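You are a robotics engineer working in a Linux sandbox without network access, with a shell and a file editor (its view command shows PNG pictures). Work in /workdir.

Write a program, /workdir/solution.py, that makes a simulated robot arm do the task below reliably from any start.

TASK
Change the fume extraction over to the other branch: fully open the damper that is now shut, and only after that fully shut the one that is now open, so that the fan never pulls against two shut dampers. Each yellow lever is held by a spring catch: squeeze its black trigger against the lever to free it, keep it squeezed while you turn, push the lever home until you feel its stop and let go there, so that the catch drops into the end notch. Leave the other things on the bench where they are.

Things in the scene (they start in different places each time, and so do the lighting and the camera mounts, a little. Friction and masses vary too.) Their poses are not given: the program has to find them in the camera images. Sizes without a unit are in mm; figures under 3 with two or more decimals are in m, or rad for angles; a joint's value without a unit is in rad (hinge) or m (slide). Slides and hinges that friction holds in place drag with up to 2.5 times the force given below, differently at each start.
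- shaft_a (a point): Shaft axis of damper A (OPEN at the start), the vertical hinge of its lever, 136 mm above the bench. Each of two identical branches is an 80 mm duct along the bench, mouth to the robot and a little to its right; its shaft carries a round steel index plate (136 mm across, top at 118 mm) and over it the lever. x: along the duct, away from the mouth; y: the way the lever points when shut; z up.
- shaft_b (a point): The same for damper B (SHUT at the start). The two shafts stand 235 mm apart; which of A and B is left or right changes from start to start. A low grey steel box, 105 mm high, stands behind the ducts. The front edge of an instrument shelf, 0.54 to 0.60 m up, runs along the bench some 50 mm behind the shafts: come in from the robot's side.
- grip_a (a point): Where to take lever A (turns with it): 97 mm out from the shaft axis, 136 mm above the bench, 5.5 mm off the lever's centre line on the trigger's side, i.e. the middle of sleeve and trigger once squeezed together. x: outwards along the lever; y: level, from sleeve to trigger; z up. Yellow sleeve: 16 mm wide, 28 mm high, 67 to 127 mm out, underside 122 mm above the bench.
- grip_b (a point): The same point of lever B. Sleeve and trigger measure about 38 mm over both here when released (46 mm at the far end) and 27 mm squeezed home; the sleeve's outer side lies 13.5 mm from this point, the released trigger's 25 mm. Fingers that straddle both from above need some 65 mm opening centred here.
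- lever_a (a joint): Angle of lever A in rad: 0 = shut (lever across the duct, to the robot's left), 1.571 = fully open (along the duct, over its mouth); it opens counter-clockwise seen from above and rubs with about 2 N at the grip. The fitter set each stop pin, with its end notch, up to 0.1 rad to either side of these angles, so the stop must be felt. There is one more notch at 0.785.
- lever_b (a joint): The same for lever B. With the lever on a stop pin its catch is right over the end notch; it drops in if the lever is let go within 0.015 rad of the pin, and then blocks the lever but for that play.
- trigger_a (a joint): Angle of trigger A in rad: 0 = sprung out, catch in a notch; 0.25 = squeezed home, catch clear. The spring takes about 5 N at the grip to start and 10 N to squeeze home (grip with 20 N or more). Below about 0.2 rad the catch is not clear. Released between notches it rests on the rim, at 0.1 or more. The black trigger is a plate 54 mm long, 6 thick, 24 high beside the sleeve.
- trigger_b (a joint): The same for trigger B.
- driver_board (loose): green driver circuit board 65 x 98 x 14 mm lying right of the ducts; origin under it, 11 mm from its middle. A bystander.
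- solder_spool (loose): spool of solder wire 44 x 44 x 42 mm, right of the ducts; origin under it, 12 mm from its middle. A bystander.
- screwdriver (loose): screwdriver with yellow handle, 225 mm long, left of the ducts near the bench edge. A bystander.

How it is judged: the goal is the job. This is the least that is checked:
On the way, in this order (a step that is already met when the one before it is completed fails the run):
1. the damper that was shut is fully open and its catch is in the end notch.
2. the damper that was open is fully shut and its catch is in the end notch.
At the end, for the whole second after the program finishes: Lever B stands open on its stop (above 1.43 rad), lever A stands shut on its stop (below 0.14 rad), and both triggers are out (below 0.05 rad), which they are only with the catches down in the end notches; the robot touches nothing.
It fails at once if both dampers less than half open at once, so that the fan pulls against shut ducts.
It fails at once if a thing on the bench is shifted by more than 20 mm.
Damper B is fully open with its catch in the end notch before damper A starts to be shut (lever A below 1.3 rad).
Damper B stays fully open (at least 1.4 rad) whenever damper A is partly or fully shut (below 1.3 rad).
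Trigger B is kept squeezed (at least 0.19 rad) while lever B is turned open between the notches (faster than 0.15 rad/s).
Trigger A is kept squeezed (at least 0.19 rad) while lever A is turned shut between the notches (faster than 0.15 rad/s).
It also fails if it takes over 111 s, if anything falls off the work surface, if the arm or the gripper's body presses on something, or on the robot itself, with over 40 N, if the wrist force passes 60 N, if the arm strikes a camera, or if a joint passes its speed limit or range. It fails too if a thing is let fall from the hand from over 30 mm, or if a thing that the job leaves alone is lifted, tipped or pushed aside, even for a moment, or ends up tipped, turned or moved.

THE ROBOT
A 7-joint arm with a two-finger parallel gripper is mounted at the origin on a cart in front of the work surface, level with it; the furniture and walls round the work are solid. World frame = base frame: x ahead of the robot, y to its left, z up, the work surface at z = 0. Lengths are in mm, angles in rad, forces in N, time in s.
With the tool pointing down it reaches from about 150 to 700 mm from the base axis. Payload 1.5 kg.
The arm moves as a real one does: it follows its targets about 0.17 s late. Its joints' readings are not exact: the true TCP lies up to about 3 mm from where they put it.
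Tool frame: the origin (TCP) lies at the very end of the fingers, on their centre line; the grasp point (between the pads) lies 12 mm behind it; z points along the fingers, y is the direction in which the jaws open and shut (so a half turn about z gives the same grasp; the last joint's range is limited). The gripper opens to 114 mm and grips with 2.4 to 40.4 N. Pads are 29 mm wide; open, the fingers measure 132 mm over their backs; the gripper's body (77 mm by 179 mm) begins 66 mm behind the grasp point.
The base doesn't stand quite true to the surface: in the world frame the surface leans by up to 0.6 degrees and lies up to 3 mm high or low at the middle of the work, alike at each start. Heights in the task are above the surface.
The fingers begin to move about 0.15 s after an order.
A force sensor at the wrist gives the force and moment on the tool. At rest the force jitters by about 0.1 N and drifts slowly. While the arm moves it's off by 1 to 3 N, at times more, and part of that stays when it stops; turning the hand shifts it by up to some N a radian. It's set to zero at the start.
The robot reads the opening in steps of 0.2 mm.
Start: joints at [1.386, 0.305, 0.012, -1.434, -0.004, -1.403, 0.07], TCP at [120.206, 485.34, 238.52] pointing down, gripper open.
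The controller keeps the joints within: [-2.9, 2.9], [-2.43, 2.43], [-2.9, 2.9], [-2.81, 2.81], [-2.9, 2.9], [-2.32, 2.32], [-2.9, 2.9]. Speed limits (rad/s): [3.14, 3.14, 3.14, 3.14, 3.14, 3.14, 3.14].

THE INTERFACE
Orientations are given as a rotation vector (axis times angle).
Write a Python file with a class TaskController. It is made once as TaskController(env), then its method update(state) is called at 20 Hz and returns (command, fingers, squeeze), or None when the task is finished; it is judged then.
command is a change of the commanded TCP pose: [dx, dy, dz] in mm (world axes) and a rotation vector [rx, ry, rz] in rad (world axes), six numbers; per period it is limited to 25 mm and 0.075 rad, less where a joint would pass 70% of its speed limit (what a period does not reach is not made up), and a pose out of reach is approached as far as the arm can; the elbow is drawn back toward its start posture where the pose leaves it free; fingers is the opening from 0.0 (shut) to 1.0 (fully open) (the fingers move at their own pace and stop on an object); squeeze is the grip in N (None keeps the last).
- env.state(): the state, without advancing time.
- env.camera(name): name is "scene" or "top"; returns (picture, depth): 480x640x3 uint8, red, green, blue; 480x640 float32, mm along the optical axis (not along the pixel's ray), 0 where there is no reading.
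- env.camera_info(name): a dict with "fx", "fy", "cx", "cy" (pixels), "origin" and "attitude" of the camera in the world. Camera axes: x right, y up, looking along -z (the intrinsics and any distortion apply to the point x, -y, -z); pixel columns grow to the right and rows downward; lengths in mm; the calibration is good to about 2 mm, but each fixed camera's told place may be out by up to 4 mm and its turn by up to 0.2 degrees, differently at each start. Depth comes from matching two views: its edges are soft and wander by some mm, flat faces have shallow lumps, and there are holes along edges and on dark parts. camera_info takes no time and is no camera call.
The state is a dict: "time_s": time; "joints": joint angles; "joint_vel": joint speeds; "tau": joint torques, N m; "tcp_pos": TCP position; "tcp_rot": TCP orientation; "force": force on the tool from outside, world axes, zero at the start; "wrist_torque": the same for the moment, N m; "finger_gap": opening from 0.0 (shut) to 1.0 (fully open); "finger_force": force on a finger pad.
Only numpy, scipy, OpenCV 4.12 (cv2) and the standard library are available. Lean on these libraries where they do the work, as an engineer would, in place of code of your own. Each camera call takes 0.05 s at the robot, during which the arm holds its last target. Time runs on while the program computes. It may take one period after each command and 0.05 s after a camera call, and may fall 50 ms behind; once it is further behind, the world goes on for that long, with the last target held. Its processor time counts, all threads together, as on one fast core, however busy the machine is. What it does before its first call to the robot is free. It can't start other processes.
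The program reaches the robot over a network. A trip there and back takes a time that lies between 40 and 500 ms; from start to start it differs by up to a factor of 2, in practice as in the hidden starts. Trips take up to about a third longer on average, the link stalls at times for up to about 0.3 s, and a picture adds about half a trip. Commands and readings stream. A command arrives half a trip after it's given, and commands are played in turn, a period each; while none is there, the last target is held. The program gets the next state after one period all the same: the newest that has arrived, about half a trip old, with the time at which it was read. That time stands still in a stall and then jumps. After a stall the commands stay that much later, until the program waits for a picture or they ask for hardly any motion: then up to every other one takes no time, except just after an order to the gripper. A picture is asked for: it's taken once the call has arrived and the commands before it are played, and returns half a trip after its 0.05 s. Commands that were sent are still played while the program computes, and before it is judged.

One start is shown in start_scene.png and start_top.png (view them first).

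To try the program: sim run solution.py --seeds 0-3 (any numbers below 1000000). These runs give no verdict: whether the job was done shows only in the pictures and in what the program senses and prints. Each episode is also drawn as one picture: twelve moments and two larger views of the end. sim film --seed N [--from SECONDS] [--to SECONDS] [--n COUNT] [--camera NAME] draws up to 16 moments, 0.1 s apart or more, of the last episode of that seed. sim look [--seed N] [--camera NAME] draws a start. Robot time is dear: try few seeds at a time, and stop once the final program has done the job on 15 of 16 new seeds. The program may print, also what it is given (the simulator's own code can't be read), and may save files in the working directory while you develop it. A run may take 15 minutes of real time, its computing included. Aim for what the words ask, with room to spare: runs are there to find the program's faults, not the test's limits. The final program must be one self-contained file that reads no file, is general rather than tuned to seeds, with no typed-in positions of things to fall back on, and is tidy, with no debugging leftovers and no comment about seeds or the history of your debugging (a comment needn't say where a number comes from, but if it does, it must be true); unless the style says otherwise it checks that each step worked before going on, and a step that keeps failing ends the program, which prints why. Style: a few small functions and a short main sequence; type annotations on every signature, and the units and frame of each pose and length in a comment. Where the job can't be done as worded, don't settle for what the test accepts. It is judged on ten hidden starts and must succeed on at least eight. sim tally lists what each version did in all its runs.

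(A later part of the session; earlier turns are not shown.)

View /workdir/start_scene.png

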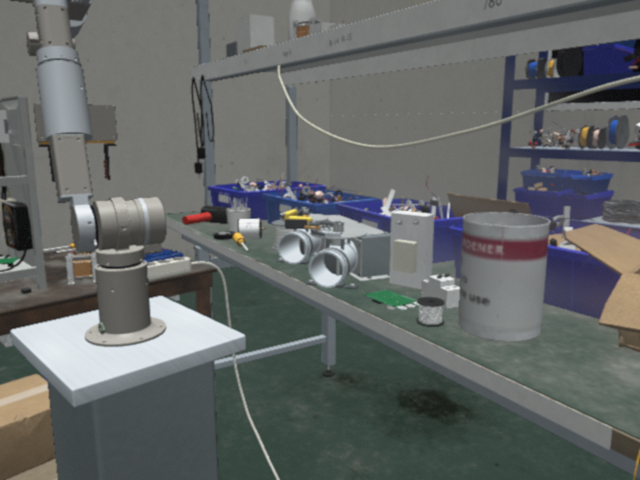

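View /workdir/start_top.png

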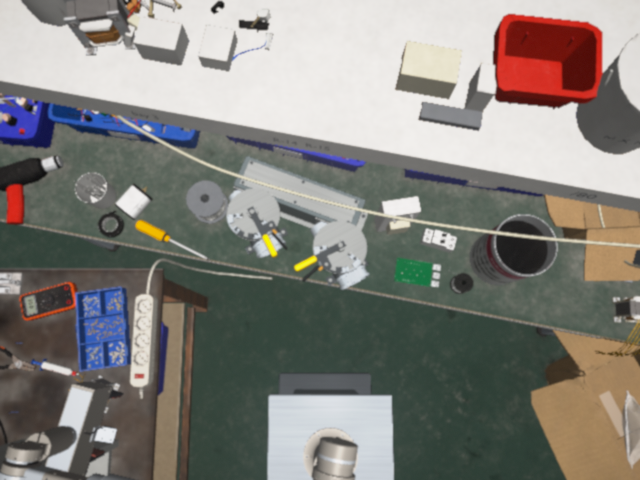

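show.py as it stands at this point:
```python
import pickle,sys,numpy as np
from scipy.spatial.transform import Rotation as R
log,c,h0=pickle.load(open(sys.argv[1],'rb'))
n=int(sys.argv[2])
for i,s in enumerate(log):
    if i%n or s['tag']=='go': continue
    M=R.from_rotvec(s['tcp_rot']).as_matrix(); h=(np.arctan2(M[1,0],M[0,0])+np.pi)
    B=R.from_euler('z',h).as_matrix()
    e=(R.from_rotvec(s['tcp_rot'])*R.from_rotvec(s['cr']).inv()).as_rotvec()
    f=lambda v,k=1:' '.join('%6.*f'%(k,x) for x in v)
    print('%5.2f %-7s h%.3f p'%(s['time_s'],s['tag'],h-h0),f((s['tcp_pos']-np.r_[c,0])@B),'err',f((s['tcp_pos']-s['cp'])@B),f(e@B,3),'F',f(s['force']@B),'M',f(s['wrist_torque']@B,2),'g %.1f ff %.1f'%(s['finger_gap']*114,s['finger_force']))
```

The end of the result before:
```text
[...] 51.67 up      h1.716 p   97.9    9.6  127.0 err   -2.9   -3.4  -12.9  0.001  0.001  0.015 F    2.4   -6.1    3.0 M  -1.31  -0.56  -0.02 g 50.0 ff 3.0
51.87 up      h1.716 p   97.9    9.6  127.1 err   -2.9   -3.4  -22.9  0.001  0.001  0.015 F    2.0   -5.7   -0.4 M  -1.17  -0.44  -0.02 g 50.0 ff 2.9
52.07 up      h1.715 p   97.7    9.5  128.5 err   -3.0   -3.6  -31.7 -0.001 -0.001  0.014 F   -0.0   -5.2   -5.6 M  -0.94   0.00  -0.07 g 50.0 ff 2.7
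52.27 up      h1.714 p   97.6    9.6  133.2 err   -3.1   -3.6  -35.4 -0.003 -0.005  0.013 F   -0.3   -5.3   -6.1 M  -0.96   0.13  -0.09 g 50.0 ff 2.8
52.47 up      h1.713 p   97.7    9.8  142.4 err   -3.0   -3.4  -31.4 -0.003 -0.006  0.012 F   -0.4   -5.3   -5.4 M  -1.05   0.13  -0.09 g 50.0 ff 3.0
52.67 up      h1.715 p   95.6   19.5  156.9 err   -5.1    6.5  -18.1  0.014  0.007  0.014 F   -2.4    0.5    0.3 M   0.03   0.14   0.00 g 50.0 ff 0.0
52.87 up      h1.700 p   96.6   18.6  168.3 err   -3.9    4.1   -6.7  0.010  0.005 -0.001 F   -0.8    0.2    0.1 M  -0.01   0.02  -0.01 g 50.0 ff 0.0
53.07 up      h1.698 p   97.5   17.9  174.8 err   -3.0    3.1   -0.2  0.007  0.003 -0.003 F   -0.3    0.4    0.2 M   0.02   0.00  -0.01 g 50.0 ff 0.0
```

View /workdir/pics/film_13_0.png

```bash
cd /workdir; python3 show.py logs/e1.pkl 6 | awk '$1>24 && $1<34'; sim film --seed 0 --from 44 --to 54 --n 4 --camera top;  sim film --seed 0 --camera foo
```

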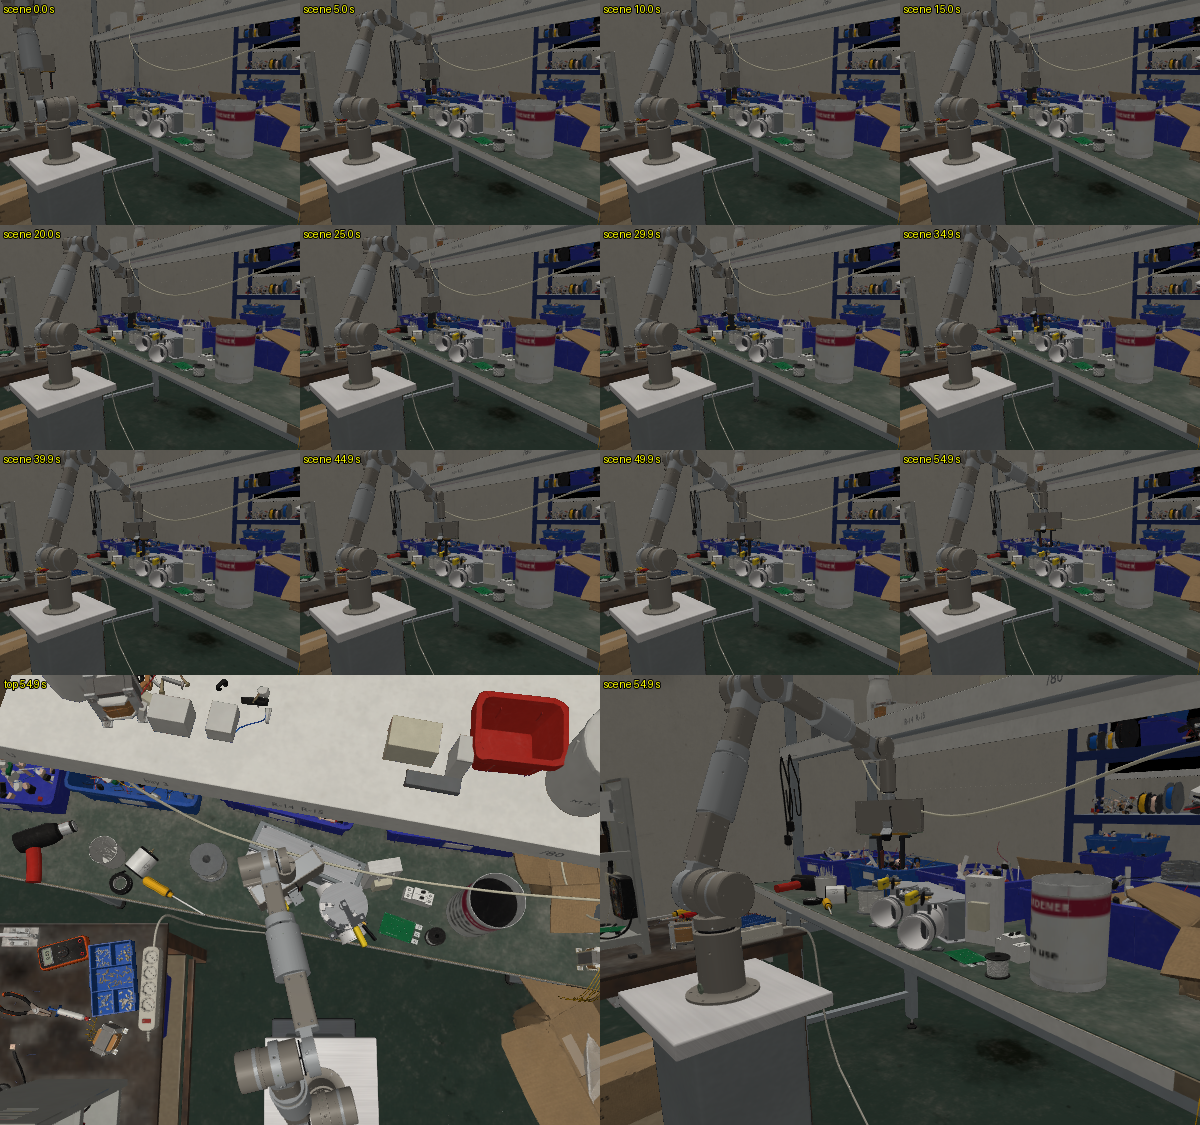

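```text
24.17 -u      h-0.007 p   95.7    5.9  127.3 err   -0.3   -3.9    2.3  0.009  0.001 -0.007 F    2.1    9.0    6.8 M   1.56  -0.56  -0.31 g 26.6 ff 34.7
24.47 -u      h-0.007 p   95.7    5.9  127.3 err   -1.3   -3.9    2.3  0.009  0.001 -0.007 F    2.0    9.0    6.9 M   1.55  -0.55  -0.31 g 26.6 ff 34.7
24.77 -u      h-0.007 p   95.7    5.9  127.3 err   -1.3   -3.9    2.3  0.009  0.001 -0.007 F    1.9    9.0    6.8 M   1.55  -0.56  -0.32 g 26.6 ff 34.7
25.07 turn    h-0.007 p   95.7    5.9  127.3 err   -1.1   -6.0    2.3  0.009  0.002 -0.030 F    2.1    8.9    6.9 M   1.55  -0.56  -0.29 g 26.6 ff 34.7
25.37 turn    h-0.007 p   95.7    5.9  127.3 err   -0.6  -10.4    2.3  0.009  0.002 -0.075 F    2.0    9.1    6.8 M   1.56  -0.56  -0.29 g 26.6 ff 34.7
25.67 turn    h-0.001 p   95.7    5.3  127.3 err   -0.1  -14.7    2.3  0.004  0.002 -0.114 F    1.0    5.9    5.1 M   1.21  -0.27  -0.66 g 26.8 ff 34.9
25.97 turn    h0.043 p   95.8    4.9  127.3 err   -0.1  -15.2    2.3  0.002  0.002 -0.115 F    1.5    4.3    5.5 M   1.02  -0.33  -0.88 g 26.8 ff 35.1
26.26 turn    h0.098 p   95.9    5.0  127.3 err   -0.3  -14.2    2.3  0.002  0.003 -0.105 F    1.8    3.8    5.1 M   0.85  -0.44  -0.82 g 26.8 ff 35.0
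26.55 turn    h0.147 p   96.0    5.2  127.3 err   -0.4  -13.6    2.3  0.003  0.003 -0.101 F    2.0    3.1    4.8 M   0.66  -0.53  -0.74 g 26.8 ff 35.0
26.86 turn    h0.193 p   96.2    5.2  127.4 err   -0.5  -13.4    2.4  0.003  0.003 -0.099 F    2.6    3.2    5.1 M   0.60  -0.58  -0.73 g 26.8 ff 35.0
27.17 turn    h0.240 p   96.3    5.2  127.4 err   -0.6  -13.2    2.4  0.003  0.003 -0.097 F    2.5    3.0    5.1 M   0.56  -0.65  -0.72 g 26.8 ff 34.9
27.47 turn    h0.269 p   96.4    5.2  127.4 err   -0.3  -14.7    2.4  0.003  0.003 -0.113 F    2.9    2.6    5.5 M   0.51  -0.69  -0.70 g 26.8 ff 34.9
27.77 turn    h0.308 p   96.5    5.2  127.4 err   -0.3  -15.2    2.4  0.003  0.003 -0.119 F    3.1    2.4    5.4 M   0.47  -0.73  -0.69 g 26.8 ff 34.9
28.07 turn    h0.354 p   96.6    5.1  127.4 err   -0.3  -15.2    2.4  0.003  0.003 -0.119 F    3.1    2.5    5.5 M   0.43  -0.78  -0.68 g 26.8 ff 34.9
28.37 turn    h0.399 p   96.7    5.1  127.4 err   -0.4  -15.1    2.4  0.003  0.003 -0.118 F    3.6    2.4    5.6 M   0.37  -0.84  -0.67 g 26.8 ff 34.9
28.67 turn    h0.445 p   96.8    5.1  127.4 err   -0.4  -15.0    2.4  0.003  0.003 -0.118 F    3.5    2.1    5.4 M   0.32  -0.89  -0.65 g 26.8 ff 34.9
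28.97 turn    h0.490 p   96.9    5.0  127.4 err   -0.5  -14.9    2.4  0.003  0.003 -0.117 F    3.9    1.8    5.8 M   0.26  -0.97  -0.64 g 26.8 ff 34.9
29.25 turn    h0.533 p   97.0    5.0  127.4 err   -0.5  -15.1    2.4  0.003  0.003 -0.119 F    4.6    2.1    5.6 M   0.20  -1.04  -0.63 g 26.8 ff 34.9
29.57 turn    h0.582 p   97.1    5.0  127.5 err   -0.6  -14.7    2.5  0.003  0.003 -0.116 F    4.7    2.0    5.7 M   0.13  -1.11  -0.61 g 26.8 ff 34.9
29.86 turn    h0.626 p   97.2    4.9  127.5 err   -0.6  -14.7    2.5  0.004  0.003 -0.116 F    4.6    1.5    5.8 M   0.09  -1.12  -0.62 g 26.8 ff 34.9
30.15 turn    h0.670 p   97.3    4.8  127.5 err   -0.6  -14.8    2.5  0.004  0.003 -0.117 F    4.8    2.0    6.1 M   0.06  -1.12  -0.61 g 26.8 ff 34.9
30.47 turn    h0.718 p   97.4    4.7  127.5 err   -0.7  -14.5    2.5  0.004  0.002 -0.114 F    4.4    1.8    5.8 M   0.05  -1.11  -0.62 g 26.8 ff 34.9
30.77 turn    h0.763 p   97.5    4.7  127.5 err   -0.7  -14.5    2.5  0.004  0.002 -0.115 F    5.1    1.7    6.1 M   0.01  -1.14  -0.60 g 26.8 ff 34.9
31.07 turn    h0.808 p   97.6    4.6  127.4 err   -0.7  -14.4    2.4  0.004  0.002 -0.114 F    5.0    1.6    6.3 M  -0.06  -1.18  -0.58 g 26.8 ff 34.9
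31.37 turn    h0.854 p   97.7    4.5  127.4 err   -0.7  -14.3    2.4  0.004  0.002 -0.114 F    5.2    1.4    6.2 M  -0.12  -1.21  -0.56 g 26.8 ff 34.9
31.67 turn    h0.900 p   97.8    4.5  127.4 err   -0.8  -14.1    2.4  0.004  0.002 -0.113 F    5.2    1.0    6.3 M  -0.19  -1.23  -0.54 g 26.8 ff 34.8
31.96 turn    h0.944 p   97.9    4.4  127.4 err   -0.8  -14.1    2.4  0.004  0.001 -0.113 F    5.5    0.7    6.2 M  -0.25  -1.25  -0.52 g 26.8 ff 34.8
32.26 turn    h0.990 p   97.9    4.4  127.4 err   -0.8  -14.0    2.4  0.004  0.001 -0.113 F    5.4    0.4    6.2 M  -0.32  -1.27  -0.49 g 26.8 ff 34.8
32.57 turn    h1.037 p   98.0    4.3  127.4 err   -0.9  -13.7    2.4  0.004  0.001 -0.111 F    5.7    0.3    6.6 M  -0.39  -1.27  -0.47 g 26.8 ff 34.8
32.87 turn    h1.083 p   98.1    4.2  127.4 err   -0.9  -13.5    2.4  0.004  0.001 -0.110 F    5.5    0.2    6.5 M  -0.46  -1.29  -0.44 g 26.8 ff 34.8
33.17 turn    h1.129 p   98.1    4.2  127.3 err   -0.9  -13.4    2.3  0.004  0.000 -0.109 F    5.3   -0.4    6.6 M  -0.53  -1.28  -0.42 g 26.8 ff 34.8
33.47 turn    h1.174 p   98.2    4.1  127.3 err   -0.9  -13.2    2.3  0.004  0.000 -0.108 F    5.9   -0.6    6.8 M  -0.59  -1.28  -0.38 g 26.8 ff 34.8
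33.76 turn    h1.219 p   98.3    4.0  127.3 err   -0.9  -13.2    2.3  0.004 -0.000 -0.109 F    5.6   -0.7    6.4 M  -0.66  -1.27  -0.36 g 26.8 ff 34.8
picture: /workdir/pics/part_0_0.png
refused: cameras: scene, top
```

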